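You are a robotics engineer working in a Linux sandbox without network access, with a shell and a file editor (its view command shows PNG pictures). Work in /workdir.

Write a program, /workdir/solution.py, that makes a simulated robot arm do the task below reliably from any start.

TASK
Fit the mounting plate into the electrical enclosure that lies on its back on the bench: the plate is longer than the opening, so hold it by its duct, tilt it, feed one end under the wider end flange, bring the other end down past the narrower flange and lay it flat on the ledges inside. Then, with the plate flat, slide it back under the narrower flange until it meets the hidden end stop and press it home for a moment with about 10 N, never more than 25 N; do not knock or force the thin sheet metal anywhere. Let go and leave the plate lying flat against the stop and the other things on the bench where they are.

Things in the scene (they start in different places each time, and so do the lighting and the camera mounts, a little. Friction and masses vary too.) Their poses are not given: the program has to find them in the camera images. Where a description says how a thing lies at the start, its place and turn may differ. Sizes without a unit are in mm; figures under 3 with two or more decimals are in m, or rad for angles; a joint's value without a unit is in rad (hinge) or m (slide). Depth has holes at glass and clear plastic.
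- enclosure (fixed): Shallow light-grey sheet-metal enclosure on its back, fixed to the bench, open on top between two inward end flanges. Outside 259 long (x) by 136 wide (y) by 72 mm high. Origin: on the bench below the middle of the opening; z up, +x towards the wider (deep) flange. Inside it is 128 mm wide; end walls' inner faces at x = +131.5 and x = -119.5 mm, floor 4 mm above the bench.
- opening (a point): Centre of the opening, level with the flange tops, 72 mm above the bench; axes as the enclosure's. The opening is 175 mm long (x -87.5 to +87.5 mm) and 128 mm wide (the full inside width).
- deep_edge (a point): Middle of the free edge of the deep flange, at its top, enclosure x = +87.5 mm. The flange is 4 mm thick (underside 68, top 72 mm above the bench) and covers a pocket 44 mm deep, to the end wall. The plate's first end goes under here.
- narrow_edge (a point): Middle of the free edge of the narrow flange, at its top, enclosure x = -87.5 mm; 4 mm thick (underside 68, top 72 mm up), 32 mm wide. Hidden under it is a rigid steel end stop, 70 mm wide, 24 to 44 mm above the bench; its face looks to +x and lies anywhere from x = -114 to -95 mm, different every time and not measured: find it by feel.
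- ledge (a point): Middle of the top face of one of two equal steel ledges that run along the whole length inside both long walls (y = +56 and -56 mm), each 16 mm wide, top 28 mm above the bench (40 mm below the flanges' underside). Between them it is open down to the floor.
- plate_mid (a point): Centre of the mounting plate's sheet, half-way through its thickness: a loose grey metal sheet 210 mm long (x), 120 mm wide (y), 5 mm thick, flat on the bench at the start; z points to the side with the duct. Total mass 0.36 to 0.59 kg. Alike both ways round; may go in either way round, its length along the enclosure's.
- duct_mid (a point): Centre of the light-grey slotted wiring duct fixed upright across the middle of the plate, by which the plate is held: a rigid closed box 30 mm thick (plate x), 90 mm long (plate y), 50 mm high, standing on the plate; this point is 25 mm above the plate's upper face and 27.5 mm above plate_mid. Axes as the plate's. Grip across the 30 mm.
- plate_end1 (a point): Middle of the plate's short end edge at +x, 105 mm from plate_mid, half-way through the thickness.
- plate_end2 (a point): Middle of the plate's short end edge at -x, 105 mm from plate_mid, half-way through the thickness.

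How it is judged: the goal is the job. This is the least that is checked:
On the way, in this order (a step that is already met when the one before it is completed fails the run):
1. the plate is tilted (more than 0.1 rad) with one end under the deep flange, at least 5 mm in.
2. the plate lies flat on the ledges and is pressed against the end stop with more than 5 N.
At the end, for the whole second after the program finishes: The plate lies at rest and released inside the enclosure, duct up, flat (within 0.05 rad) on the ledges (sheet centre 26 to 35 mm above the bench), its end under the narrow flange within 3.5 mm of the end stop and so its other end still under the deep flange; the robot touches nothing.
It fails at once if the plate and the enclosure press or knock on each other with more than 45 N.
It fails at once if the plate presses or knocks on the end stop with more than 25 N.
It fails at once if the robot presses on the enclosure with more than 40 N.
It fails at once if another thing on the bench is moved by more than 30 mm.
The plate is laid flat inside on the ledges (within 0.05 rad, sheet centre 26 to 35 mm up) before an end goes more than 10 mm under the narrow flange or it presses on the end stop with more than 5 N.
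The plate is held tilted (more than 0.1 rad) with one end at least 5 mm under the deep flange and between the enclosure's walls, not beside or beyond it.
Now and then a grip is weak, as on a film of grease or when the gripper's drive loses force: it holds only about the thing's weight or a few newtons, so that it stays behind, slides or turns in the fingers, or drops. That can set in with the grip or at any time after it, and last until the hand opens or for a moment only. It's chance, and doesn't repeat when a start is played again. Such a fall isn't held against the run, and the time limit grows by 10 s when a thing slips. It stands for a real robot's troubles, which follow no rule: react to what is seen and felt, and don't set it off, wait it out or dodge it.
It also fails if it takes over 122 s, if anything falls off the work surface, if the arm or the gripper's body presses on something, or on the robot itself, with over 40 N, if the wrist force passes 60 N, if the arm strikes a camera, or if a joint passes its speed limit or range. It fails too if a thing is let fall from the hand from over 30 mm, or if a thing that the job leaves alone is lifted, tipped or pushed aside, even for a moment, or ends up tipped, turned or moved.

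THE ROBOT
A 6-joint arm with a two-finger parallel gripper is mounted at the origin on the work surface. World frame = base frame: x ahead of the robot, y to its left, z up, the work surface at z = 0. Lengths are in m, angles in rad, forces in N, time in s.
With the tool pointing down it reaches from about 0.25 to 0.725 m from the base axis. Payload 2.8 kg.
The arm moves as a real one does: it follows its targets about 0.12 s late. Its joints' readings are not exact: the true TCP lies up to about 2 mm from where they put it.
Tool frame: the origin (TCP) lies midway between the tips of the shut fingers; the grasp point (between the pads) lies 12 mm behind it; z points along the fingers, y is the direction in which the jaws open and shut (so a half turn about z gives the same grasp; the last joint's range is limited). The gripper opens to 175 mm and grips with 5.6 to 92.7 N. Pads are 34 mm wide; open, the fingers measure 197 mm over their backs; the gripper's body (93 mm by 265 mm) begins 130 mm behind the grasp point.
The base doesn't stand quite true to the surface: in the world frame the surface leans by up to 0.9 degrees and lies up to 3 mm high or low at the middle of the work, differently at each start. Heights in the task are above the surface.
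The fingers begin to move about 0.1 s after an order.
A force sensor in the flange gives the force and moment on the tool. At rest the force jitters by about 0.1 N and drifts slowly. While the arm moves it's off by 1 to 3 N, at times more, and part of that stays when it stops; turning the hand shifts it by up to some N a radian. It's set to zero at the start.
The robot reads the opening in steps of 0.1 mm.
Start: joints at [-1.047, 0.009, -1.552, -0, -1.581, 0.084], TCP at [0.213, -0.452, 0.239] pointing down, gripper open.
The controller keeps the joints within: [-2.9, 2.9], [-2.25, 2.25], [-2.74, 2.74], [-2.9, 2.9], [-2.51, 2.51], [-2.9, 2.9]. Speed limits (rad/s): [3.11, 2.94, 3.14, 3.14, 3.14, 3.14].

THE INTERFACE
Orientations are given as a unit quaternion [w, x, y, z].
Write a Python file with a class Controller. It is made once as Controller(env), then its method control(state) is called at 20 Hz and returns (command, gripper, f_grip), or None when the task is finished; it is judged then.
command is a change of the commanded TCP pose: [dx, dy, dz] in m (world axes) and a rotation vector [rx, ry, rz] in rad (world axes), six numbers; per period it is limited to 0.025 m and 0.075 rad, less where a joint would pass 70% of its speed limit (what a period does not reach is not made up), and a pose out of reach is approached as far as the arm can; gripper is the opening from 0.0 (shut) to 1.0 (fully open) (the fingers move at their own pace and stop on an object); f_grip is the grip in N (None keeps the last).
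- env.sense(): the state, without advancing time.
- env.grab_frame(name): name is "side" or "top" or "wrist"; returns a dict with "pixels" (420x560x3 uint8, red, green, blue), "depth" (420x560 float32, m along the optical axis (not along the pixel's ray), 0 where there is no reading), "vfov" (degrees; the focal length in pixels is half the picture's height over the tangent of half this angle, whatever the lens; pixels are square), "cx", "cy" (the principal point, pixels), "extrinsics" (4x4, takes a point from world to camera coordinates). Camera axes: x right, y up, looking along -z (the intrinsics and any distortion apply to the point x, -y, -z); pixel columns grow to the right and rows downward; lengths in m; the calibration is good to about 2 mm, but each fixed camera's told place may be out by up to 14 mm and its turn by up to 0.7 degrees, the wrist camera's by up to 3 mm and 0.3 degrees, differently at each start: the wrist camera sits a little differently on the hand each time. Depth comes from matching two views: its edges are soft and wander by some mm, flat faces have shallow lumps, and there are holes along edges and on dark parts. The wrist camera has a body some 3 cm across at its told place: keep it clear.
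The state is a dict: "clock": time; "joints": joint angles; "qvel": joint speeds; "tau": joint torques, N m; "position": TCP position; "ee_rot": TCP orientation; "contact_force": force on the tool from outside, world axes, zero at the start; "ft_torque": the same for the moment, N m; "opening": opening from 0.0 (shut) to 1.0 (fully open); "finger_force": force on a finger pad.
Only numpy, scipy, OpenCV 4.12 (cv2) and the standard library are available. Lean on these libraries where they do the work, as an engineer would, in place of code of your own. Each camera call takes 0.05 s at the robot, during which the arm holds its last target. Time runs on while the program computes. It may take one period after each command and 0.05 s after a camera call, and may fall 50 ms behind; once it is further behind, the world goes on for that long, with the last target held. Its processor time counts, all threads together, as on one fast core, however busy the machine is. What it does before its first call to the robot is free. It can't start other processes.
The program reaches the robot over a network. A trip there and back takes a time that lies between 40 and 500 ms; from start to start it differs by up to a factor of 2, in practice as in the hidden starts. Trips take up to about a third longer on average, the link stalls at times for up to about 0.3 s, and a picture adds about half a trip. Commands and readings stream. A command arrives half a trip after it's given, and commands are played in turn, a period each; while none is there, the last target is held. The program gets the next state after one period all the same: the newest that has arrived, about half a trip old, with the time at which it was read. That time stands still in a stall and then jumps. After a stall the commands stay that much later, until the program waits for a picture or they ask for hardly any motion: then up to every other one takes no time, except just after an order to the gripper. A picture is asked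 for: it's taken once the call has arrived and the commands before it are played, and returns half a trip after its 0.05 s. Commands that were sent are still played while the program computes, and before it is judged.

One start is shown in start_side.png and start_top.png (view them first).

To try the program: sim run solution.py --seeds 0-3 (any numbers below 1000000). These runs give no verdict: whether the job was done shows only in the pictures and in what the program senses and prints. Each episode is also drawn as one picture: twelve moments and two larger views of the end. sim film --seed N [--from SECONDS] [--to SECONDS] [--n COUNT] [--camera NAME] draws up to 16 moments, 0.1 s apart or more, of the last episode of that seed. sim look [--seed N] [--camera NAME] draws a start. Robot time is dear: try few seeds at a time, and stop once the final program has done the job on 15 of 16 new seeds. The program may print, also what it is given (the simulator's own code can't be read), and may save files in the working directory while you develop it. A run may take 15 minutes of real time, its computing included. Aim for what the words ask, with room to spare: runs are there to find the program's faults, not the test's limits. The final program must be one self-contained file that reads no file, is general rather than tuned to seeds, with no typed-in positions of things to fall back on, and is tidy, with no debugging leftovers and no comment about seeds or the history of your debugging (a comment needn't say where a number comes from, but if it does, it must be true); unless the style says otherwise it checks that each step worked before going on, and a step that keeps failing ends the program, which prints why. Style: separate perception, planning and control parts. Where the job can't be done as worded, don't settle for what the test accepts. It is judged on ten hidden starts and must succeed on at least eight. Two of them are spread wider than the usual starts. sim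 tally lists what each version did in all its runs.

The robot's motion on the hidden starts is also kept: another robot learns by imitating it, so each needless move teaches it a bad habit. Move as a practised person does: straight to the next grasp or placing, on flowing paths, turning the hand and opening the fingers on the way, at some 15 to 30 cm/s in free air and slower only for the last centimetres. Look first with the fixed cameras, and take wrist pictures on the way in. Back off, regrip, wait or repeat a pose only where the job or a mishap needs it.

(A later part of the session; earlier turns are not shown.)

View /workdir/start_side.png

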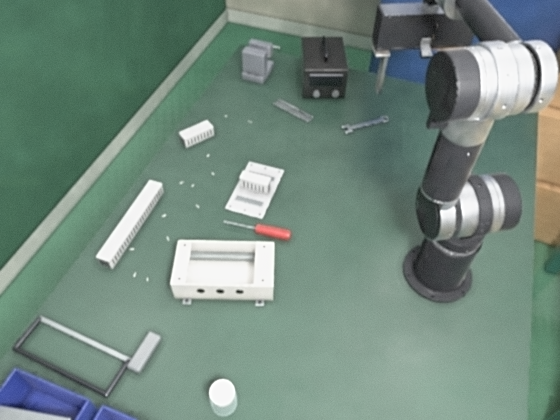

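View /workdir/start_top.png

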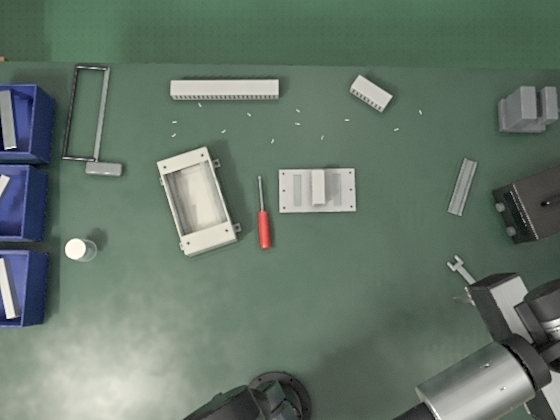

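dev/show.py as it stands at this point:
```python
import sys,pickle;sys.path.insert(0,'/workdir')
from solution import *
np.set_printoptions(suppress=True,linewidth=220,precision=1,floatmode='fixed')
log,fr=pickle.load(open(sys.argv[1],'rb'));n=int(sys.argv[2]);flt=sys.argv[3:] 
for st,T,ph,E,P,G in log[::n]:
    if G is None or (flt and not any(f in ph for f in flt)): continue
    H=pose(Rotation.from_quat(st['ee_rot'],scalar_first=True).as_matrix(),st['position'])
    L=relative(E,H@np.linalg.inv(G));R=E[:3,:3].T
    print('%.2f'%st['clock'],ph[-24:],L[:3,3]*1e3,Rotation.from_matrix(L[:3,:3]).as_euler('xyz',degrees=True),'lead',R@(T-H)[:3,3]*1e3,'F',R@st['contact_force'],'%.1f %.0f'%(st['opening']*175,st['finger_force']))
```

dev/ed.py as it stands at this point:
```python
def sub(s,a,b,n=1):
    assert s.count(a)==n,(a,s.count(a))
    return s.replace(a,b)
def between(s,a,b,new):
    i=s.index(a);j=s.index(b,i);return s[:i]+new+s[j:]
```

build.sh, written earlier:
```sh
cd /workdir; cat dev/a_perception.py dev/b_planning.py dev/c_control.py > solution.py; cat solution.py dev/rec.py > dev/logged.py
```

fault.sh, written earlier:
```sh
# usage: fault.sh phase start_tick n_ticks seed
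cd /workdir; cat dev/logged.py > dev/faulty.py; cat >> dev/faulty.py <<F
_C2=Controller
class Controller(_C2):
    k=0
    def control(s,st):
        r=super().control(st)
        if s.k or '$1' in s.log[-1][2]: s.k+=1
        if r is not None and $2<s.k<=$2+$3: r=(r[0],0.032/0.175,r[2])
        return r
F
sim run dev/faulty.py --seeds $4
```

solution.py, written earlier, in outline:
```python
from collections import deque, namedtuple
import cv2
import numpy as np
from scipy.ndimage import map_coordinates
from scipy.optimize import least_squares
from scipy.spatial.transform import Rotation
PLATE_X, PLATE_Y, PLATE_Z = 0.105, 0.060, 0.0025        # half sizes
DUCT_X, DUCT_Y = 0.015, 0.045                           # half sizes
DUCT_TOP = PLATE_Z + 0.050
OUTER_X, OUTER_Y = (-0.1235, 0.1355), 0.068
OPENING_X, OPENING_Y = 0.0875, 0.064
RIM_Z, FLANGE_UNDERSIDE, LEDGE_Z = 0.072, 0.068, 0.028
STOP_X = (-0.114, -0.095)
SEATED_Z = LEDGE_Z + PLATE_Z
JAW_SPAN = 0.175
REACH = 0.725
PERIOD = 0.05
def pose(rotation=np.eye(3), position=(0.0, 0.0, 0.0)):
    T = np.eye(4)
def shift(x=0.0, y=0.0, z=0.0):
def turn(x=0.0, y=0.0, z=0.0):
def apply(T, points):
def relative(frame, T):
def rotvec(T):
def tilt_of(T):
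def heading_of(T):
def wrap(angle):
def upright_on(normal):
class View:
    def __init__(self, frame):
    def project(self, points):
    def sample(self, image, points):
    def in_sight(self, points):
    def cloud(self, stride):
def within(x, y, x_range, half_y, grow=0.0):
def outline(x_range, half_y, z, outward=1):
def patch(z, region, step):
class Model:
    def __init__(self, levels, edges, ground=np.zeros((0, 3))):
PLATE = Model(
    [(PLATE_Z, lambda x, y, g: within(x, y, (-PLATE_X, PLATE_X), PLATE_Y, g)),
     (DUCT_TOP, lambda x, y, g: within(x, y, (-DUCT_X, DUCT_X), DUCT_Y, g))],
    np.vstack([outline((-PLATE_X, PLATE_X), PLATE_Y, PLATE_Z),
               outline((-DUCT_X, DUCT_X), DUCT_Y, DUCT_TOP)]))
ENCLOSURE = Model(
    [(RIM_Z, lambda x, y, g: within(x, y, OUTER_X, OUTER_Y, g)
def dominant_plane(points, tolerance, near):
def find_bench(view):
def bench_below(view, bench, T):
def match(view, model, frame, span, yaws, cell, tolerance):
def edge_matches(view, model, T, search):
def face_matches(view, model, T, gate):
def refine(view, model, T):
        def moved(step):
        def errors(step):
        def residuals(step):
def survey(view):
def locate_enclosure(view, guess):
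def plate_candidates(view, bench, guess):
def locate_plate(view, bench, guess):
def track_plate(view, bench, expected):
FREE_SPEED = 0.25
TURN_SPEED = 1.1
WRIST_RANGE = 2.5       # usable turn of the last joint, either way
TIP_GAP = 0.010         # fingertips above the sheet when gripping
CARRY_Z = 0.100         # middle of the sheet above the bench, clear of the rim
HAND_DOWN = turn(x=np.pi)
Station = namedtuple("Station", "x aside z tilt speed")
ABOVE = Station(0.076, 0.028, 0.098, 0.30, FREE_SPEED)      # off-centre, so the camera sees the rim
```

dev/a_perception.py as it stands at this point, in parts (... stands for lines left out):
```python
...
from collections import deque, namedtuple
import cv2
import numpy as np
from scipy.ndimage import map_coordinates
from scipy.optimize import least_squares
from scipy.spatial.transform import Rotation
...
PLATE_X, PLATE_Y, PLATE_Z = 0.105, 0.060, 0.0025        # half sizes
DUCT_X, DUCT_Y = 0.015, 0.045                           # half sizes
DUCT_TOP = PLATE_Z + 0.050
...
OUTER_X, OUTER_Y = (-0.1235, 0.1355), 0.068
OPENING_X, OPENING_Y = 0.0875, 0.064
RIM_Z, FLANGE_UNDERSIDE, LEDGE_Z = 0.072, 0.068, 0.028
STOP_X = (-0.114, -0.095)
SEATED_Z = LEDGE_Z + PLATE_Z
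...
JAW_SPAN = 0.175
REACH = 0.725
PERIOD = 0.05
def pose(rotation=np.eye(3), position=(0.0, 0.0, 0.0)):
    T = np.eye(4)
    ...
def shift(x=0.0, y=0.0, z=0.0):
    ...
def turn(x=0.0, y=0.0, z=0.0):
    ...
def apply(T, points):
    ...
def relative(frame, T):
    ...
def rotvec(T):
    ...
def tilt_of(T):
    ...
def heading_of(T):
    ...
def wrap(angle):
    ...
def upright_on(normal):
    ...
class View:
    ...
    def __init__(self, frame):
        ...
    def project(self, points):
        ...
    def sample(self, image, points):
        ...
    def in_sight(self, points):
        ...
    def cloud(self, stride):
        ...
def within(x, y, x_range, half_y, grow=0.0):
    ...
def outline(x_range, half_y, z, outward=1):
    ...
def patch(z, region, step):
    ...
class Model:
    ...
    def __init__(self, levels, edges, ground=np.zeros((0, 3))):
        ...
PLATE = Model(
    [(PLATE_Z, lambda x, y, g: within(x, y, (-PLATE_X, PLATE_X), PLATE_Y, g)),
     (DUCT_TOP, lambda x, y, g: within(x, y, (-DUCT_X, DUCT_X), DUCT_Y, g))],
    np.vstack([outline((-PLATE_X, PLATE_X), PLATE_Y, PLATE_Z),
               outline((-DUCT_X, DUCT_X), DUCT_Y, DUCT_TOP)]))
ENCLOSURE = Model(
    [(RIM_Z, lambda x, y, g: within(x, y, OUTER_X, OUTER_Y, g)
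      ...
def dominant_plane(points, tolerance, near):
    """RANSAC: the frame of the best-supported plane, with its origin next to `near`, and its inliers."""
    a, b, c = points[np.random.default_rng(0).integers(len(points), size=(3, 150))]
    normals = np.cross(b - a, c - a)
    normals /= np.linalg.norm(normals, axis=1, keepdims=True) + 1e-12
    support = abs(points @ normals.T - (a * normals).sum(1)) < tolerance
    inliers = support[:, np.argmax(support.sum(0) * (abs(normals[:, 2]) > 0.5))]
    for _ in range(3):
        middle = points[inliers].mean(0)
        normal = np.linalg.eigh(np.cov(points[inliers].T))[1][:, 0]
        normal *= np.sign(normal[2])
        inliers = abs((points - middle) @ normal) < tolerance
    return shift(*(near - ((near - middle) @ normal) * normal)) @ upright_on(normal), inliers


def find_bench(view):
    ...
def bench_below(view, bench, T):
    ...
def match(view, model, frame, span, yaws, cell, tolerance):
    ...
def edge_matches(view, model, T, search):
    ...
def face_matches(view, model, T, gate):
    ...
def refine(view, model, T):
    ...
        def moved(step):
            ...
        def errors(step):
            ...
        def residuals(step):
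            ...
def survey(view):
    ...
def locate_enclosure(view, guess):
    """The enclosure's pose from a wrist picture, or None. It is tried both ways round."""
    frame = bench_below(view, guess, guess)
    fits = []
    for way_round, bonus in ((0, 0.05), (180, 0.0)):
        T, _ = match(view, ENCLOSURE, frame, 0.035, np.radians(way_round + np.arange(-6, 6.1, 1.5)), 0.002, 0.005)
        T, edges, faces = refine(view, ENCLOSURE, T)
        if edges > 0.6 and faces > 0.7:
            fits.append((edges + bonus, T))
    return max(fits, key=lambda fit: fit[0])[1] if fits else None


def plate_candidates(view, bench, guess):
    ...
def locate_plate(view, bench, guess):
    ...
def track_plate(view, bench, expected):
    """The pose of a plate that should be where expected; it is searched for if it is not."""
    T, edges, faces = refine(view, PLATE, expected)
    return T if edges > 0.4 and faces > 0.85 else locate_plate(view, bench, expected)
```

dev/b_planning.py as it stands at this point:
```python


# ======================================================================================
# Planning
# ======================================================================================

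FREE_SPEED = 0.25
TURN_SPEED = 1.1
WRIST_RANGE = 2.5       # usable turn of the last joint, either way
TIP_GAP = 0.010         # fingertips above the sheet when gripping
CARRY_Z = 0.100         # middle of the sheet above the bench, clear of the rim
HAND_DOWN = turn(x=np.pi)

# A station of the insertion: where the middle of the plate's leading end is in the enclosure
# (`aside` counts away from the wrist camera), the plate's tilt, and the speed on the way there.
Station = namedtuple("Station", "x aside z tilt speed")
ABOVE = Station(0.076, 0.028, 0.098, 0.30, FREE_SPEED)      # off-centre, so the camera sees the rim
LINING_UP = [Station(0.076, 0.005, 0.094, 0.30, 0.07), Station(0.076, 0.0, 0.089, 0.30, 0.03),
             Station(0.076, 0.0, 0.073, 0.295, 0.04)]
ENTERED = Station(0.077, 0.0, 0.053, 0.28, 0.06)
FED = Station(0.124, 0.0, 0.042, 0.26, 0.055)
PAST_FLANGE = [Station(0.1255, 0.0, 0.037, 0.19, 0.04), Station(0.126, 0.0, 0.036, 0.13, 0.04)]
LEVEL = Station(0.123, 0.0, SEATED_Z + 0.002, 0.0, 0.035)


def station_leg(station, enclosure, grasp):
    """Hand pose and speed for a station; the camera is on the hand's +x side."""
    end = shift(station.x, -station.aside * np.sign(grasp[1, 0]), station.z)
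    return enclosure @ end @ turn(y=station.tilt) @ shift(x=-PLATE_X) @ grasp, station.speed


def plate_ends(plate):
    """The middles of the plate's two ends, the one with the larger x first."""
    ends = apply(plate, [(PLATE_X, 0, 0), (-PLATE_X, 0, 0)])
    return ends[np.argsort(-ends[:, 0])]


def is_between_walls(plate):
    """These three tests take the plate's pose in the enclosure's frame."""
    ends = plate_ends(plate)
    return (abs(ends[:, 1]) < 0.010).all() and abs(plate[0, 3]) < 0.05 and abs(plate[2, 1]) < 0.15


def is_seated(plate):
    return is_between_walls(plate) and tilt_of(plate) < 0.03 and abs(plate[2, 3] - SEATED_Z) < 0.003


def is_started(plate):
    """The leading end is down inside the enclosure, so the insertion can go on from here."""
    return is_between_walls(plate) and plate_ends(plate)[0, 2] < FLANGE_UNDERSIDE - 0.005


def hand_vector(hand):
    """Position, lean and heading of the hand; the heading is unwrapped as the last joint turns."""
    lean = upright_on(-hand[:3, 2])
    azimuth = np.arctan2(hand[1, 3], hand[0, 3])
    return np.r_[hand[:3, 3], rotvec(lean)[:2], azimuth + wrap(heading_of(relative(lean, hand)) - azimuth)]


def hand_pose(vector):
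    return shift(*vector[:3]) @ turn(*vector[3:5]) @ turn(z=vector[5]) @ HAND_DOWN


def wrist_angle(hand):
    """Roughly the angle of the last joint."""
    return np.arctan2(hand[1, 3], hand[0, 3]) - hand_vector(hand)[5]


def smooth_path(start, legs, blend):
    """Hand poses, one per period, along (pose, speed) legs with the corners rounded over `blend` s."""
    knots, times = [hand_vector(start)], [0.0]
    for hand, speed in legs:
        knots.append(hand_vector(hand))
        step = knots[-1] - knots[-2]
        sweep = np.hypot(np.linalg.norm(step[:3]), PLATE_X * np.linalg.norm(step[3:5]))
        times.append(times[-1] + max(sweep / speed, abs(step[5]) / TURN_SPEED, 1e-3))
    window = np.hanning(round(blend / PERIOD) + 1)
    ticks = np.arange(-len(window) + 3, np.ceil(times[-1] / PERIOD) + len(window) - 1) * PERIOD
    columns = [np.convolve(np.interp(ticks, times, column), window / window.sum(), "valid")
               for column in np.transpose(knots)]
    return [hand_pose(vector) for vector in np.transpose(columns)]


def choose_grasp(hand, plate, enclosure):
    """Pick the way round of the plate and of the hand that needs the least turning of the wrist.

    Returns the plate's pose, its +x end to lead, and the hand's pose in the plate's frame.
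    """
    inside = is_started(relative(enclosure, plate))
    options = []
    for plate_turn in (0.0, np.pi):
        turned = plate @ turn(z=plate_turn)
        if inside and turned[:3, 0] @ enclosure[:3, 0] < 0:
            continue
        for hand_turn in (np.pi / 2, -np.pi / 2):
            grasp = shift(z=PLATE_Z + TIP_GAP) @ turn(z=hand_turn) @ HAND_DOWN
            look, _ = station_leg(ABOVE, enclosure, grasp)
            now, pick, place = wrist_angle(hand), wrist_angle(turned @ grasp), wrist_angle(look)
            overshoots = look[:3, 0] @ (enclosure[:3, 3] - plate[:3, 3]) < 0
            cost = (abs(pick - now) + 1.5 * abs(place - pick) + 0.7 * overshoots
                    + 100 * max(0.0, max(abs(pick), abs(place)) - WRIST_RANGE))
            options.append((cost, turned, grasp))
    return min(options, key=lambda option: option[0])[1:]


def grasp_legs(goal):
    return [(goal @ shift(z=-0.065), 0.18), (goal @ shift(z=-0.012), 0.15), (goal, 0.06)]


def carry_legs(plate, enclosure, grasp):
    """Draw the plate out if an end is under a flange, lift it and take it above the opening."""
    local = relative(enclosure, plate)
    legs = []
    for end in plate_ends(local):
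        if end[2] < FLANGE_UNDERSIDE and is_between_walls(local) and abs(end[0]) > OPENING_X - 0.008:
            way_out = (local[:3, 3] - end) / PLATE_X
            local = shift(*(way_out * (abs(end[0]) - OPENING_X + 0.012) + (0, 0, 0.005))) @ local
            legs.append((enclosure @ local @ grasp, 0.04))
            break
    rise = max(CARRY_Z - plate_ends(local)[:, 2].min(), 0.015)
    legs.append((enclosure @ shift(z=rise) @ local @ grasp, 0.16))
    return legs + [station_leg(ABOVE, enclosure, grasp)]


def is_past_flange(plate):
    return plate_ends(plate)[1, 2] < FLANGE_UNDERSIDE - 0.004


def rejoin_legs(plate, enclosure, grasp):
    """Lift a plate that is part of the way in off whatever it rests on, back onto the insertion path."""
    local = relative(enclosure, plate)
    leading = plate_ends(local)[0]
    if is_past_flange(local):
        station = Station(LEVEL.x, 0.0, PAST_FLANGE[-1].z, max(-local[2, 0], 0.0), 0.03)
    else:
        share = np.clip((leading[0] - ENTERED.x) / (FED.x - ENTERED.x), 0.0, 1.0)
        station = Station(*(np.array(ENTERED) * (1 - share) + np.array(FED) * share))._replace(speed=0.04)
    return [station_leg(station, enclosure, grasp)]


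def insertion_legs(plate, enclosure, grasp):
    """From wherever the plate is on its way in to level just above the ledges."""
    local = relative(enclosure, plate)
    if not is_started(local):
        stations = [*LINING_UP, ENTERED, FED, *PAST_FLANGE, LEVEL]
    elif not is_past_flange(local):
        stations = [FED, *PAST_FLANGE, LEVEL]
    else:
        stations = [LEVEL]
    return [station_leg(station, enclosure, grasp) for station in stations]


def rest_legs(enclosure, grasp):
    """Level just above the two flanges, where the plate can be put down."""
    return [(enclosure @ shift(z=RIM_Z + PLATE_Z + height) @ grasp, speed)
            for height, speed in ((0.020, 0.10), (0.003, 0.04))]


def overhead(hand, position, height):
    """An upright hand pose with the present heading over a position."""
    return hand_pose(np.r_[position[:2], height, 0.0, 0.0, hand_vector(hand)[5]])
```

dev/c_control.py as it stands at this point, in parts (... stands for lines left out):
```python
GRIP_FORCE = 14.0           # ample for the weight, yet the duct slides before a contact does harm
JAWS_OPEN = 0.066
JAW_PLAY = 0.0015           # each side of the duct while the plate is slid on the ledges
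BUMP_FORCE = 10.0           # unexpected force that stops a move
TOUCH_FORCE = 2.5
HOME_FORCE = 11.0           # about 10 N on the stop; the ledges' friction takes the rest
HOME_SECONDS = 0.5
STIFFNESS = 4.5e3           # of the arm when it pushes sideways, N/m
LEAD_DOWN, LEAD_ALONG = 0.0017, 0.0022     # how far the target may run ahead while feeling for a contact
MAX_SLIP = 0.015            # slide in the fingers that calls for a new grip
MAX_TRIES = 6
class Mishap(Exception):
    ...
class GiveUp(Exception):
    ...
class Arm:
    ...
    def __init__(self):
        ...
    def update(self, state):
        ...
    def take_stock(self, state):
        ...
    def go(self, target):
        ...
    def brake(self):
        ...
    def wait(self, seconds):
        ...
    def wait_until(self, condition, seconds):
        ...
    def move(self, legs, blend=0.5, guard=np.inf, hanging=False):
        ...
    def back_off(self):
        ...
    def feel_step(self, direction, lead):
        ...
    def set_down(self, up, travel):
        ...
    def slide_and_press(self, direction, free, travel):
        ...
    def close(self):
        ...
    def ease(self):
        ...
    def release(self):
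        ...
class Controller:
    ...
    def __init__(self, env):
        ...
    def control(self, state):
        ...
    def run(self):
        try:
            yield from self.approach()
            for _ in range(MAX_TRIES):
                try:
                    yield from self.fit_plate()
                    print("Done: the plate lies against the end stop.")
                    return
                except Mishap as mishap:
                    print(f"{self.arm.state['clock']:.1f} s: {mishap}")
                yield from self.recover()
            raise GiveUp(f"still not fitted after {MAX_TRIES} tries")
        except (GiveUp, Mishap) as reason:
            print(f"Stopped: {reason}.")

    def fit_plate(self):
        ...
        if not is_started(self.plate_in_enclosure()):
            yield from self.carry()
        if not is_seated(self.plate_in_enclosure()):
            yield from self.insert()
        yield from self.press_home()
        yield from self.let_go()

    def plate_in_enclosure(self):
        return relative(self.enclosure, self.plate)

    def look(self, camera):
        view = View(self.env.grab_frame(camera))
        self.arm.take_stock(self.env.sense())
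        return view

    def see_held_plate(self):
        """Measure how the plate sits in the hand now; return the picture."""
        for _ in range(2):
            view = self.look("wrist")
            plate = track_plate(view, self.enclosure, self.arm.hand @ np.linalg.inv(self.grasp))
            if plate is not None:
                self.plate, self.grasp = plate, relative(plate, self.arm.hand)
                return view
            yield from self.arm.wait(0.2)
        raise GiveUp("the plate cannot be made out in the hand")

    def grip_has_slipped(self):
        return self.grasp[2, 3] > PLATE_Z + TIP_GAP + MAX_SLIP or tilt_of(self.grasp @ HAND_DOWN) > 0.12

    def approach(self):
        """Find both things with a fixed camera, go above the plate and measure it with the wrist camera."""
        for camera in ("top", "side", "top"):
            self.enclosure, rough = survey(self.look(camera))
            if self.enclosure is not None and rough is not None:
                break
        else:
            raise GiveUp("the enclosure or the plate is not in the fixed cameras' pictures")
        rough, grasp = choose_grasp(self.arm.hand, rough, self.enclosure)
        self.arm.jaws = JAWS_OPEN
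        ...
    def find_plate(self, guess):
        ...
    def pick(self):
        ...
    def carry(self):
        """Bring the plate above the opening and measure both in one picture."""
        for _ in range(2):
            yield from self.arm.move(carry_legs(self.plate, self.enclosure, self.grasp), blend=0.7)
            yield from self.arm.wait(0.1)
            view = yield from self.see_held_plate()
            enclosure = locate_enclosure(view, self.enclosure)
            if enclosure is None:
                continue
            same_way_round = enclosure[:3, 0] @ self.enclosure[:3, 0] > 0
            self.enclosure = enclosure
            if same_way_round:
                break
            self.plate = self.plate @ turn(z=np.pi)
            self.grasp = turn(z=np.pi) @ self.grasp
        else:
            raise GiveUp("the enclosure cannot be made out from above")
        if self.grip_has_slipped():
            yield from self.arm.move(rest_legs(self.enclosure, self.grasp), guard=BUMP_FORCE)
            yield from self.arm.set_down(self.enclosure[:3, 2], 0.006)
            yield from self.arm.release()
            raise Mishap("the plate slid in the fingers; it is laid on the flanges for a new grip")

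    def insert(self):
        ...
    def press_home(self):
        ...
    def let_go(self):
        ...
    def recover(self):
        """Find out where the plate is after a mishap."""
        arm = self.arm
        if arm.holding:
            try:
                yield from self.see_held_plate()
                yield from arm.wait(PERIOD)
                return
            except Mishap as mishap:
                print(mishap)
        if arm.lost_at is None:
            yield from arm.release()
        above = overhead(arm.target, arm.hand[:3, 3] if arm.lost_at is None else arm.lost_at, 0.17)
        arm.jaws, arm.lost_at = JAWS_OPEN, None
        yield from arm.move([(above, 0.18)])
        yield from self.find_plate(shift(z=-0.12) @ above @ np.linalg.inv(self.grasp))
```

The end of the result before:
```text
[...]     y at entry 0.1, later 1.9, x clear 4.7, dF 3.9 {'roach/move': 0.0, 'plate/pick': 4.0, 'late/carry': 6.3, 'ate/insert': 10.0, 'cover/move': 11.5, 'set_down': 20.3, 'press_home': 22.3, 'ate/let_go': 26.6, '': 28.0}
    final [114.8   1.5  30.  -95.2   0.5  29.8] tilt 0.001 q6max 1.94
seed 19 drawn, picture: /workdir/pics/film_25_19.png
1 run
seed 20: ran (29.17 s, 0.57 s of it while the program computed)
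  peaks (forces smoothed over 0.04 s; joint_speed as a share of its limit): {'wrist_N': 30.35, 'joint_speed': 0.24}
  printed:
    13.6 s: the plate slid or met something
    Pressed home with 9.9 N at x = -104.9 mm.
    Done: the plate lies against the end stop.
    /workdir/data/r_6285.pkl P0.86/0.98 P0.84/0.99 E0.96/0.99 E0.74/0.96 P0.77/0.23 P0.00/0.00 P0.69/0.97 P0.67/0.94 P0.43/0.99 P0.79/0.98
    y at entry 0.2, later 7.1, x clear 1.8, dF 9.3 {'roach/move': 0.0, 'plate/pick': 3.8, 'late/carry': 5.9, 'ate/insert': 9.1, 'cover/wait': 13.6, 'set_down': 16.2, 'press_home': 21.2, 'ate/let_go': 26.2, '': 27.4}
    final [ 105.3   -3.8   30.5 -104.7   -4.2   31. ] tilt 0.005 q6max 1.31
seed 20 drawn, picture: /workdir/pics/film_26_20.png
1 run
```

```bash
cd /workdir; python3 dev/show.py data/r_21661.pkl 1 | awk '$1>10.0 && $1<11.7';  python3 dev/show.py data/r_6285.pkl 3 | awk '$1>12.6 && $1<23'; python3 - <<'E'
import pickle,cv2,numpy as np
log,fr=pickle.load(open('data/r_6285.pkl','rb'));print(len(fr))
cv2.imwrite('pics/w0.png',np.vstack([np.hstack([f[1]['pixels'][...,::-1] for f in fr[i:i+2]]) for i in (3,5)]))
E
```

View /workdir/pics/w0.png

```text
10.04 fit_plate/insert/move [-24.9  13.0 127.2] [ 0.2 17.0  0.3] lead [  0.6 -12.9 -12.9] F [ 0.1  3.6 -3.8] 29.9 14
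10.08 fit_plate/insert/move [-24.7  10.5 126.4] [ 0.1 17.0  0.3] lead [  0.3 -10.5 -14.0] F [-0.3  3.7 -4.3] 29.9 14
10.13 fit_plate/insert/move [-24.4   7.9 125.5] [ 0.1 17.1  0.2] lead [  0.0  -7.9 -15.0] F [-0.2  3.3 -3.9] 29.9 14
10.19 fit_plate/insert/move [-24.3   5.4 124.3] [ 0.0 17.1  0.1] lead [ -0.2  -5.4 -15.9] F [ 0.1  3.6 -3.7] 29.9 14
10.24 fit_plate/insert/move [-24.2   3.7 123.2] [-0.0 17.2  0.1] lead [ -0.3  -3.7 -17.1] F [-0.6  3.4 -3.6] 29.9 14
10.29 fit_plate/insert/move [-24.2   2.4 122.1] [-0.0 17.2  0.1] lead [ -0.3  -2.4 -18.3] F [-0.4  3.4 -3.8] 29.9 14
10.34 fit_plate/insert/move [-24.3   1.5 121.0] [-0.0 17.2  0.0] lead [ -0.2  -1.5 -19.6] F [-0.3  3.5 -3.7] 29.9 14
10.39 fit_plate/insert/move [-24.6   0.7 119.9] [-0.1 17.2  0.0] lead [  0.2  -0.7 -21.2] F [-0.3  4.2 -3.5] 29.9 14
10.44 fit_plate/insert/move [-25.1   0.0 118.9] [-0.1 17.2 -0.0] lead [  0.7  -0.0 -23.0] F [-0.5  4.1 -3.9] 29.9 14
10.49 fit_plate/insert/move [-25.6  -0.6 117.9] [-0.1 17.3 -0.0] lead [  1.3   0.6 -24.9] F [-0.7  4.0 -3.4] 29.9 14
10.54 fit_plate/insert/move [-26.0  -0.9 116.4] [-0.2 17.3 -0.0] lead [  1.8   0.9 -26.3] F [-0.6  3.9 -0.6] 30.6 1
10.58 ate/insert/move/back_off [-26.0  -1.0 114.8] [-0.2 17.2 -0.0] lead [  1.7   1.0 -21.9] F [-0.5  4.0 -0.3] 31.4 0
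10.64 ate/insert/move/back_off [-25.8  -1.1 112.3] [-0.1 17.2  0.0] lead [  1.4   1.0 -11.0] F [-0.3  4.1  0.5] 31.9 0
10.68 ate/insert/move/back_off [-25.7  -1.1 110.4] [-0.1 17.2  0.0] lead [ 1.2  1.0 -2.1] F [-0.2  3.8 -0.1] 31.5 0
10.74 ate/insert/move/back_off [-25.4  -1.0 107.5] [-0.1 17.1  0.1] lead [1.0 1.0 6.8] F [-0.7  3.7  0.6] 23.4 0
10.79 t/move/back_off/go/brake [-25.1  -0.9 104.9] [-0.0 17.0  0.1] lead [ 0.8  1.0 14.0] F [-0.4  3.6  0.2] 12.5 0
10.84 t/move/back_off/go/brake [-24.9  -0.9 102.2] [ 0.0 16.9  0.2] lead [ 0.7  1.0 19.7] F [-0.7  3.9  0.5] 4.4 0
10.89 t/move/back_off/go/brake [-24.8  -0.9  99.4] [ 0.1 16.8  0.2] lead [ 0.6  1.1 24.0] F [-0.1  3.9  0.8] 1.5 0
10.93 recover/move [-24.6  -1.0  96.9] [ 0.1 16.7  0.2] lead [ 0.4  1.1 26.6] F [ 6.0  4.3 16.8] 0.6 13
10.99 recover/move [-24.9  -1.1  96.6] [ 0.1 16.7  0.2] lead [ 0.7  1.2 27.4] F [20.6  6.6 51.0] 0.4 27
11.04 recover/move [-25.1  -1.1  96.8] [ 0.1 16.8  0.2] lead [ 0.8  1.2 28.6] F [13.0  6.3 37.0] 0.4 20
11.09 recover/move [-25.0  -1.1  97.4] [ 0.0 16.8  0.2] lead [ 0.6  1.0 30.3] F [-0.9  2.6 -1.5] 0.4 0
11.14 recover/move [-24.2  -0.3  99.5] [ 0.1 16.7  0.1] lead [-0.3 -0.0 31.7] F [-0.5  3.7 -2.3] 0.4 0
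11.19 recover/move [-23.2   0.8 103.6] [ 0.1 16.7  0.1] lead [-1.3 -1.4 32.1] F [-0.2  4.4 -1.9] 0.4 0
11.23 recover/move [-23.3   1.2 108.4] [ 0.1 16.8 -0.0] lead [-1.5 -2.0 32.0] F [ 0.3  4.6 -0.3] 0.4 0
11.29 recover/move [-24.1   0.9 115.3] [-0.0 17.0 -0.1] lead [-0.9 -2.0 29.4] F [-1.1  3.9  0.6] 0.4 0
11.33 recover/move [-24.7   0.6 119.1] [-0.1 17.1 -0.1] lead [-0.5 -1.9 28.9] F [-0.8  3.7  1.4] 0.4 0
11.39 recover/move [-24.9   0.5 122.3] [-0.1 17.2 -0.1] lead [-0.3 -2.0 28.0] F [-0.2  4.3  0.2] 1.4 0
11.44 recover/move [-24.7   0.8 124.2] [ 0.0 17.1  0.1] lead [-0.5 -2.3 27.2] F [-0.3  5.2  0.3] 9.1 0
11.48 recover/move [-23.8   0.1 125.9] [ 0.1 16.7  0.2] lead [-1.4 -1.7 25.9] F [ 1.0  3.9 -0.1] 18.0 0
11.53 recover/move [-22.5  -0.8 128.2] [ 0.1 15.8  0.3] lead [-2.5 -0.7 23.6] F [ 1.1  3.5 -1.2] 29.9 0
11.58 fit_plate/pick/move [-21.2  -1.8 132.1] [-0.4 14.5  0.2] lead [-3.0 -0.1 20.2] F [ 1.8  4.4 -0.9] 42.4 0
12.74 fit_plate/insert/move [22.6  1.0 57.7] [ 0.0 11.0 -0.1] lead [ -2.3  -1.0 -10.2] F [-1.4  0.1 -5.0] 29.9 14
12.89 fit_plate/insert/move [22.1  0.3 52.8] [ 0.0  9.0 -0.0] lead [-2.6 -0.3 -9.4] F [-2.0  0.2 -4.5] 29.9 14
13.04 fit_plate/insert/move [21.3  0.1 48.6] [0.0 7.0 0.0] lead [-2.7 -0.1 -9.2] F [-1.8 -0.9 -4.5] 31.9 2
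13.19 ate/insert/move/back_off [20.6  0.3 45.5] [0.1 5.2 0.0] lead [-1.9 -0.3 -7.4] F [ 4.2 -2.6 18.6] 31.5 14
13.34 ate/insert/move/back_off [18.1  1.5 44.7] [0.2 3.6 0.1] lead [ 4.6 -1.5  5.3] F [ 5.8 -2.6 30.5] 31.0 14
13.49 nsert/move/back_off/wait [16.6  2.0 41.8] [0.3 2.6 0.1] lead [ 6.3 -2.0  8.3] F [ 0.5 -0.5 29.0] 30.7 14
14.15 fit_plate/insert/move [24.3  6.2 39.4] [-0.2  4.2  0.4] lead [-0.1  0.1  0.5] F [-1.7 -0.5 -5.2] 30.9 14
14.30 fit_plate/insert/move [24.5  6.3 39.1] [-0.3  4.2  0.4] lead [-0.9 -0.7  1.1] F [-1.7 -0.6 -4.2] 31.0 14
14.45 fit_plate/insert/move [24.4  6.4 39.4] [-0.2  4.2  0.4] lead [-3.0 -3.0  2.2] F [-1.8 -0.7 -4.6] 30.9 14
14.55 fit_plate/insert/move [24.3  6.4 39.7] [-0.2  4.2  0.4] lead [-5.2 -5.5  3.3] F [-1.8 -0.5 -5.0] 30.9 14
14.75 fit_plate/insert/move [23.3  4.4 40.0] [-0.3  4.2 -0.0] lead [-5.0 -4.4  3.6] F [-2.0 -0.8 -5.2] 30.9 14
14.90 fit_plate/insert/wait [19.6  2.7 42.7] [-0.0  4.4  0.0] lead [-1.3 -2.7  0.9] F [-0.8  3.1 -5.0] 31.0 14
15.38 fit_plate/insert/move [16.6  2.7 44.5] [0.4 4.4 0.4] lead [ 0.5 -2.3 -1.4] F [-0.7  8.1 -5.4] 31.0 14
15.52 fit_plate/insert/move [16.6  2.7 44.5] [0.4 4.4 0.4] lead [ 0.3 -2.3 -2.7] F [-0.6  8.3 -5.7] 31.0 14
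15.68 fit_plate/insert/move [16.5  2.7 44.8] [0.4 4.4 0.4] lead [ 0.2 -2.4 -6.4] F [-1.2  7.4 -6.3] 30.9 14
15.82 fit_plate/insert/move [16.1  2.8 45.0] [0.4 4.1 0.4] lead [  0.4  -2.6 -10.4] F [-1.3  6.7 -4.1] 30.9 13
15.97 fit_plate/insert/move [15.6  2.9 42.6] [0.4 3.0 0.2] lead [ 1.2 -2.7 -9.8] F [-2.0  7.0 -3.3] 30.9 14
16.12 fit_plate/insert/move [15.6  2.8 38.7] [0.3 1.7 0.1] lead [ 1.7 -2.7 -6.2] F [-2.0  7.6 -3.6] 30.9 14
16.27 it_plate/insert/set_down [15.7  2.8 35.7] [0.3 0.7 0.1] lead [ 2.0 -2.7 -3.3] F [-2.6  7.8 -3.5] 30.9 14
16.43 it_plate/insert/set_down [15.8  2.8 35.1] [0.3 0.4 0.0] lead [ 2.0 -2.6 -2.9] F [-2.2  8.0 -4.3] 30.9 14
16.57 it_plate/insert/set_down [15.8  2.7 35.2] [0.3 0.4 0.0] lead [ 2.0 -2.6 -3.1] F [-2.3  7.8 -3.9] 30.9 14
16.73 it_plate/insert/set_down [15.9  2.7 35.1] [0.3 0.4 0.0] lead [ 2.0 -2.6 -3.2] F [-2.3  7.8 -3.8] 30.9 14
16.88 it_plate/insert/set_down [15.9  2.7 35.1] [0.3 0.4 0.0] lead [ 2.0 -2.6 -3.4] F [-2.2  8.0 -3.9] 30.9 14
17.02 it_plate/insert/set_down [15.9  2.7 35.1] [0.3 0.4 0.0] lead [ 2.0 -2.6 -3.5] F [-2.2  8.0 -4.0] 30.9 14
17.18 it_plate/insert/set_down [15.9  2.7 35.0] [0.3 0.4 0.0] lead [ 1.9 -2.6 -3.5] F [-3.0  8.1 -3.6] 30.9 14
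17.32 it_plate/insert/set_down [16.0  2.7 34.9] [0.3 0.4 0.0] lead [ 1.9 -2.6 -3.6] F [-2.7  8.6 -3.5] 30.9 14
17.48 it_plate/insert/set_down [16.0  2.7 34.8] [0.3 0.4 0.0] lead [ 1.9 -2.6 -3.7] F [-2.6  8.5 -3.5] 30.9 14
17.62 it_plate/insert/set_down [16.0  2.7 34.8] [0.3 0.4 0.0] lead [ 1.9 -2.6 -3.7] F [-2.8  8.2 -3.3] 30.9 14
17.77 it_plate/insert/set_down [16.0  2.7 34.7] [0.3 0.4 0.0] lead [ 1.8 -2.6 -3.8] F [-2.8  8.6 -3.1] 30.9 14
17.93 it_plate/insert/set_down [16.1  2.7 34.6] [0.3 0.3 0.0] lead [ 1.7 -2.6 -3.8] F [-2.8  8.5 -3.4] 30.9 14
18.07 it_plate/insert/set_down [16.1  2.7 34.5] [0.3 0.3 0.0] lead [ 1.7 -2.6 -3.9] F [-2.8  8.6 -3.3] 30.9 14
18.23 it_plate/insert/set_down [16.1  2.7 34.4] [0.3 0.3 0.0] lead [ 1.7 -2.6 -4.0] F [-3.3  8.4 -3.4] 30.9 14
18.38 it_plate/insert/set_down [16.2  2.7 34.3] [0.3 0.3 0.0] lead [ 1.6 -2.6 -4.1] F [-2.7  8.6 -3.7] 30.9 14
18.52 it_plate/insert/set_down [16.3  2.7 34.2] [0.3 0.3 0.0] lead [ 1.6 -2.6 -4.1] F [-2.8  8.6 -3.9] 30.9 14
18.68 it_plate/insert/set_down [16.3  2.7 34.1] [0.3 0.3 0.0] lead [ 1.6 -2.6 -4.2] F [-2.9  8.7 -3.4] 30.9 14
18.82 it_plate/insert/set_down [16.3  2.7 34.1] [0.3 0.3 0.0] lead [ 1.6 -2.6 -4.2] F [-2.5  8.9 -3.3] 30.9 14
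18.98 it_plate/insert/set_down [16.4  2.7 34.0] [0.3 0.3 0.0] lead [ 1.5 -2.6 -4.3] F [-2.7  8.4 -3.1] 30.9 14
19.12 it_plate/insert/set_down [16.4  2.7 33.9] [0.3 0.3 0.0] lead [ 1.5 -2.6 -4.4] F [-2.4  8.7 -2.9] 30.9 14
19.27 it_plate/insert/set_down [16.4  2.7 33.8] [0.3 0.3 0.0] lead [ 1.5 -2.6 -4.5] F [-2.5  8.4 -3.1] 30.9 14
19.43 it_plate/insert/set_down [16.4  2.7 33.7] [0.3 0.3 0.0] lead [ 1.5 -2.6 -4.5] F [-2.5  8.6 -3.3] 30.9 14
19.57 it_plate/insert/set_down [16.4  2.7 33.6] [0.3 0.3 0.0] lead [ 1.5 -2.6 -4.6] F [-2.3  8.0 -3.3] 30.9 14
19.73 it_plate/insert/set_down [16.4  2.7 33.6] [0.3 0.3 0.0] lead [ 1.5 -2.6 -4.6] F [-1.9  8.1 -2.8] 30.9 14
19.88 it_plate/insert/set_down [16.4  2.7 33.4] [0.3 0.3 0.0] lead [ 1.5 -2.6 -4.7] F [-1.5  7.4 -3.0] 30.9 14
20.02 it_plate/insert/set_down [16.3  2.7 33.3] [0.3 0.3 0.0] lead [ 1.6 -2.6 -4.7] F [-1.9  7.4 -3.4] 30.9 14
20.18 it_plate/insert/set_down [16.3  2.7 33.2] [0.3 0.3 0.0] lead [ 1.6 -2.6 -4.8] F [-1.7  7.4 -3.4] 30.9 14
20.32 it_plate/insert/set_down [16.3  2.7 33.2] [0.3 0.3 0.0] lead [ 1.6 -2.6 -4.8] F [-1.6  6.6 -3.2] 30.9 14
20.48 it_plate/insert/set_down [16.2  2.7 33.0] [0.3 0.3 0.0] lead [ 1.7 -2.6 -4.9] F [-1.6  6.5 -3.3] 30.9 14
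20.62 it_plate/insert/set_down [16.2  2.7 33.0] [0.3 0.3 0.0] lead [ 1.7 -2.6 -4.9] F [-1.5  6.4 -3.3] 30.9 14
20.77 it_plate/insert/set_down [16.1  2.7 32.9] [0.3 0.3 0.0] lead [ 1.8 -2.6 -5.0] F [-1.5  6.0 -3.6] 30.9 14
20.93 it_plate/insert/set_down [16.1  2.8 32.7] [0.3 0.3 0.0] lead [ 1.8 -2.6 -5.0] F [-1.9  6.0 -3.3] 30.9 14
21.07 it_plate/insert/set_down [16.1  2.8 32.6] [0.3 0.3 0.0] lead [ 1.8 -2.7 -5.0] F [-1.8  6.2 -2.9] 30.9 14
21.23 ate/press_home/ease/wait [16.0  2.8 32.5] [0.3 0.3 0.0] lead [ 1.9 -2.7 -5.0] F [-1.8  5.9 -2.7] 31.0 14
21.38 ate/press_home/ease/wait [16.0  2.8 32.4] [0.3 0.3 0.0] lead [ 1.8 -2.7 -4.9] F [-1.6  6.3 -2.4] 31.0 14
21.83 ess_home/slide_and_press [16.2 -0.8 30.2] [-0.1  0.1  0.0] lead [-0.4 -0.6 -1.8] F [-3.7  0.3  1.7] 33.1 1
21.99 ess_home/slide_and_press [16.8 -1.2 29.3] [-0.2  0.0  0.0] lead [-2.2 -0.3 -0.9] F [-3.6  0.5  2.2] 33.1 1
22.14 ess_home/slide_and_press [17.4 -1.8 27.6] [-0.3 -0.1  0.0] lead [-2.9  0.3  0.7] F [-3.2  0.0  1.4] 33.1 1
22.29 ess_home/slide_and_press [16.1 -1.9 27.2] [-0.3 -0.2  0.0] lead [-2.2  0.4  1.2] F [-2.0 -0.2 -0.2] 33.0 0
22.44 ess_home/slide_and_press [15.0 -1.6 27.8] [-0.3 -0.1  0.0] lead [-2.2  0.1  0.6] F [-1.1 -0.3 -0.8] 33.1 0
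22.59 ess_home/slide_and_press [14.0 -1.3 28.4] [-0.2 -0.0  0.0] lead [-2.2 -0.1 -0.0] F [-1.1 -0.6  0.0] 33.1 0
22.73 ess_home/slide_and_press [12.5 -1.2 28.6] [-0.2  0.0  0.0] lead [-2.2 -0.2 -0.2] F [-1.1 -0.1 -0.6] 33.1 0
22.88 ess_home/slide_and_press [12.0 -1.4 28.6] [-0.2 -0.0  0.0] lead [-2.2 -0.1 -0.2] F [-1.5  0.1 -0.8] 33.1 0
7
```

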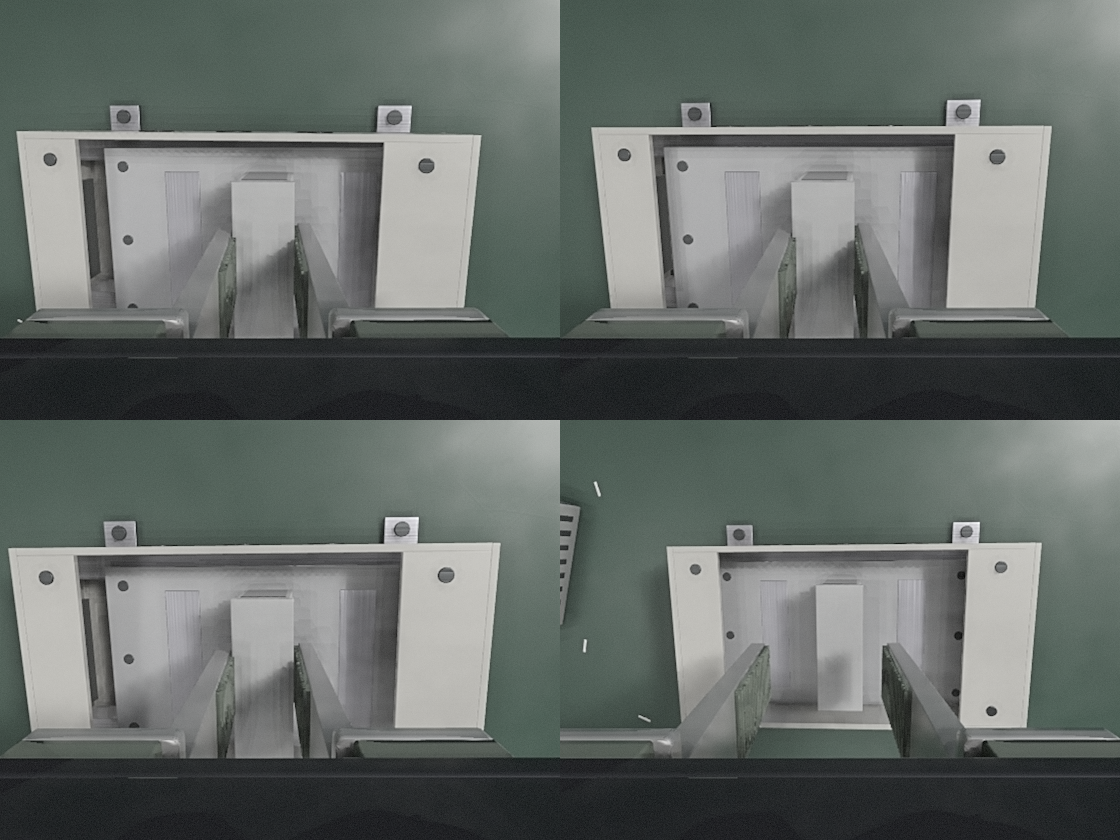

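```bash
cd /workdir; python3 - <<'E'
import sys;sys.path.insert(0,'dev')
from ed import *
s=open('dev/a_perception.py').read()
s=sub(s,"edges > 0.4 and faces > 0.85","edges > 0.3 and faces > 0.9")
s=sub(s,"edges > 0.6 and faces > 0.7","edges > 0.5 and faces > 0.7")
open('dev/a_perception.py','w').write(s)
s=open('dev/b_planning.py').read()
s=sub(s,"ends[:, 1]) < 0.010","ends[:, 1]) < 0.015")
s=sub(s,"0.053, 0.28, 0.06)","0.053, 0.28, 0.045)")
s=sub(s,'''    """These three tests take the plate's pose in the enclosure's frame."""\n''','''    """This test and the next three take the plate's pose in the enclosure's frame."""\n''')
blk='''def is_past_flange(plate):
    return plate_ends(plate)[1, 2] < FLANGE_UNDERSIDE - 0.004


'''
s=sub(s,blk,'');s=sub(s,'def hand_vector',blk+'def hand_vector')
open('dev/b_planning.py','w').write(s)
s=open('dev/c_control.py').read()
s=between(s,"    def see_held_plate","    def grip_has_slipped",'''    def see_held_plate(self):
        """Measure how the plate sits between the fingers now; return the picture."""
        for _ in range(2):
            view = self.look("wrist")
            expected = self.arm.hand @ np.linalg.inv(self.grasp)
            plate = track_plate(view, self.enclosure, expected)
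            if plate is not None:
                break
            yield from self.arm.wait(0.2)
        else:
            raise (GiveUp if self.arm.holding else Mishap)("the plate cannot be made out between the fingers")
        if is_started(relative(self.enclosure, plate)):
            # The walls hide the plate's long edges, so the hand tells its sideways place better.
            across = self.enclosure[:3, 1]
            plate = shift(*(across * ((expected - plate)[:3, 3] @ across))) @ plate
        self.plate, self.grasp = plate, relative(plate, self.arm.hand)
        return view

''')
s=sub(s,'''        for _ in range(2):
            yield from self.arm.move(carry_legs''','''        for _ in range(3):
            yield from self.arm.move(carry_legs''')
s=sub(s,"                print(mishap)","                self.report(mishap)")
s=sub(s,'''print(f"{self.arm.state['clock']:.1f} s: {mishap}")''',"self.report(mishap)")
s=sub(s,"    def plate_in_enclosure",'''    def report(self, mishap):
        print(f"At {self.arm.state['clock']:.1f} s {mishap}.")

    def plate_in_enclosure''')
open('dev/c_control.py','w').write(s)
E
sh dev/build.sh; python3 - <<'E'
import sys,pickle,glob;sys.path.insert(0,'/workdir')
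import solution as A
from solution import *
for g in glob.glob('data/r_*'):
    log,fr=pickle.load(open(g,'rb'));v=View(fr[0][1]);E,P=survey(v)
    ys=np.radians(np.arange(-8,9,2))
    a=match(v,ENCLOSURE,E,.02,ys,.0025,.009)[1];b=match(v,ENCLOSURE,E,.02,ys+np.pi,.0025,.009)[1];c=match(v,PLATE,P,.02,ys,.0025,.009)[1]
    B=find_bench(v);c0=match(v,PLATE,B,(REACH/2,REACH),np.radians(np.arange(0,180,8)),.006,.009)[1]
    v.points[np.linalg.norm(v.points[...,:2]-P[:2,3],axis=-1)<.07]=np.nan
    d=match(v,PLATE,B,(REACH/2,REACH),np.radians(np.arange(0,180,8)),.006,.009)
    print(g,np.round([a,b,c,c0,d[1]],2),np.round(d[0][:2,3],2),np.round(E[:2,3],2),round(np.degrees(heading_of(E))))
E
cat dev/logged.py > dev/shallow.py; cat >> dev/shallow.py <<'E'
_g=grasp_legs;_n=[0]
def grasp_legs(goal):
    _n[0]+=1
    return _g(goal@shift(z=-.024) if _n[0]==1 else goal)
E
sim run dev/shallow.py --seeds 21; sh dev/fault.sh carry 40 6 22;  sh dev/fault.sh carry 46 6 23; sh dev/fault.sh insert 62 3 20
```

```text
data/r_48482.pkl [0.73 0.67 0.59 0.56 0.36] [ 0.68 -0.32] [ 0.51 -0.18] 150
data/r_74382.pkl [0.68 0.65 0.62 0.59 0.38] [0.6  0.25] [0.59 0.18] -162
data/r_23894.pkl [0.68 0.63 0.56 0.58 0.39] [ 0.52 -0.18] [ 0.55 -0.12] 164
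data/r_59166.pkl [0.71 0.63 0.62 0.59 0.43] [0.55 0.31] [0.51 0.26] 154
data/r_16409.pkl [0.68 0.63 0.59 0.59 0.41] [0.5  0.16] [0.51 0.1 ] 172
data/r_87045.pkl [0.71 0.63 0.6  0.57 0.42] [ 0.49 -0.31] [ 0.47 -0.24] 166
data/r_70045.pkl [0.68 0.63 0.59 0.58 0.41] [ 0.54 -0.22] [ 0.53 -0.15] -150
data/r_30718.pkl [0.69 0.58 0.58 0.58 0.41] [ 0.6  -0.32] [ 0.55 -0.26] -174
data/r_27052.pkl [0.67 0.61 0.58 0.57 0.38] [ 0.44 -0.32] [ 0.47 -0.26] 162
data/r_21661.pkl [0.68 0.59 0.57 0.57 0.42] [0.6  0.29] [0.57 0.23] 172
data/r_6285.pkl [0.68 0.59 0.57 0.56 0.41] [ 0.55 -0.17] [ 0.54 -0.23] 178
data/r_11406.pkl [0.73 0.62 0.58 0.59 0.4 ] [ 0.55 -0.28] [ 0.56 -0.22] 158
data/r_92036.pkl [0.68 0.64 0.62 0.59 0.46] [0.44 0.19] [0.49 0.22] 154
data/r_63371.pkl [0.71 0.64 0.59 0.58 0.42] [0.55 0.17] [0.58 0.22] 150
data/r_5913.pkl [0.63 0.63 0.58 0.56 0.43] [0.6  0.25] [0.55 0.2 ] 158
data/r_26017.pkl [0.68 0.63 0.59 0.59 0.39] [ 0.55 -0.24] [ 0.5  -0.28] 154
seed 21: ran (28.99 s, 0.78 s of it while the program computed)
  peaks (forces smoothed over 0.04 s; joint_speed as a share of its limit): {'wrist_N': 11.63, 'joint_speed': 0.22}
  printed:
    At 12.0 s the plate slid in the fingers; it is laid on the flanges for a new grip.
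    Pressed home with 10.4 N at x = -99.5 mm.
    Done: the plate lies against the end stop.
    /workdir/data/r_74944.pkl P0.87/0.96 P0.00/0.00 P0.00/0.00 P0.60/0.98 E0.98/0.99 E0.76/0.97 P0.00/0.00 P0.68/0.99 P0.54/0.98 E0.96/0.99 E0.67/0.99 P0.70/1.00 P0.65/0.98
    y at entry 0.9, later 1.9, x clear 4.2, dF 2.0 {'roach/move': 0.0, 'plate/pick': 2.4, 'late/carry': 4.5, 'set_down': 10.0, 'cover/move': 12.0, 'ate/insert': 15.9, 'press_home': 21.7, 'ate/let_go': 25.9, '': 27.1}
    final [110.4  -1.2  30.1 -99.6  -1.8  30.1] tilt 0.002 q6max 0.55
seed 21 drawn, picture: /workdir/pics/film_27_21.png
1 run
seed 22: ran (13.93 s, 0.71 s of it while the program computed)
  peaks (forces smoothed over 0.04 s; joint_speed as a share of its limit): {'wrist_N': 7.07, 'joint_speed': 0.36}
  printed:
    At 9.7 s the plate slipped out of the fingers.
    Stopped: the plate is not to be seen lying duct up.
    /workdir/data/r_61401.pkl P0.80/0.98 P0.87/0.98 E1.00/0.98 E0.77/0.97 P0.00/0.00 P0.00/0.00 P0.00/0.00 P0.11/0.88 P0.00/0.00 P0.00/0.00
seed 22 drawn, picture: /workdir/pics/film_28_22.png
1 run
seed 23: ran (28.29 s, 0.53 s of it while the program computed)
  peaks (forces smoothed over 0.04 s; joint_speed as a share of its limit): {'wrist_N': 13.0, 'joint_speed': 0.34}
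  printed:
    At 8.3 s the plate slipped out of the fingers.
    Pressed home with 10.9 N at x = -103.9 mm.
    Done: the plate lies against the end stop.
    /workdir/data/r_44509.pkl P0.82/0.98 P0.00/0.00 P0.00/0.00 P1.00/0.97 P0.73/0.99 E0.96/0.97 E0.72/0.95 P0.68/0.99 P0.67/0.99
    y at entry 0.8, later 1.7, x clear 4.4, dF 2.2 {'roach/move': 0.0, 'plate/pick': 2.7, 'late/carry': 4.9, 'cover/move': 8.3, 'ate/insert': 13.9, 'set_down': 18.4, 'press_home': 19.6, 'ate/let_go': 25.1, '': 26.4}
    final [ 106.1   -1.1   30.2 -103.9   -1.8   30.3] tilt 0.001 q6max 0.82
seed 23 drawn, picture: /workdir/pics/film_29_23.png
1 run
seed 20: ran (25.25 s, 0.52 s of it while the program computed)
  peaks (forces smoothed over 0.04 s; joint_speed as a share of its limit): {'wrist_N': 29.54, 'joint_speed': 0.24}
  printed:
    At 13.5 s the plate slid or met something.
    Pressed home with 10.2 N at x = -104.3 mm.
    Done: the plate lies against the end stop.
    /workdir/data/r_6285.pkl P0.80/0.98 P0.77/0.98 E0.96/0.98 E0.74/0.97 P0.00/0.00 P0.00/0.00 P0.84/0.99 P0.78/0.99 P0.65/0.97 P0.67/0.99
    y at entry 0.2, later 2.0, x clear 1.3, dF 4.9 {'roach/move': 0.0, 'plate/pick': 3.8, 'late/carry': 5.9, 'ate/insert': 9.1, 'cover/wait': 13.5, 'set_down': 15.9, 'press_home': 17.0, 'ate/let_go': 22.2, '': 23.4}
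    final [ 105.7    0.2   30.8 -104.3    0.5   30.6] tilt 0.002 q6max 1.31
seed 20 drawn, picture: /workdir/pics/film_30_20.png
1 run
```

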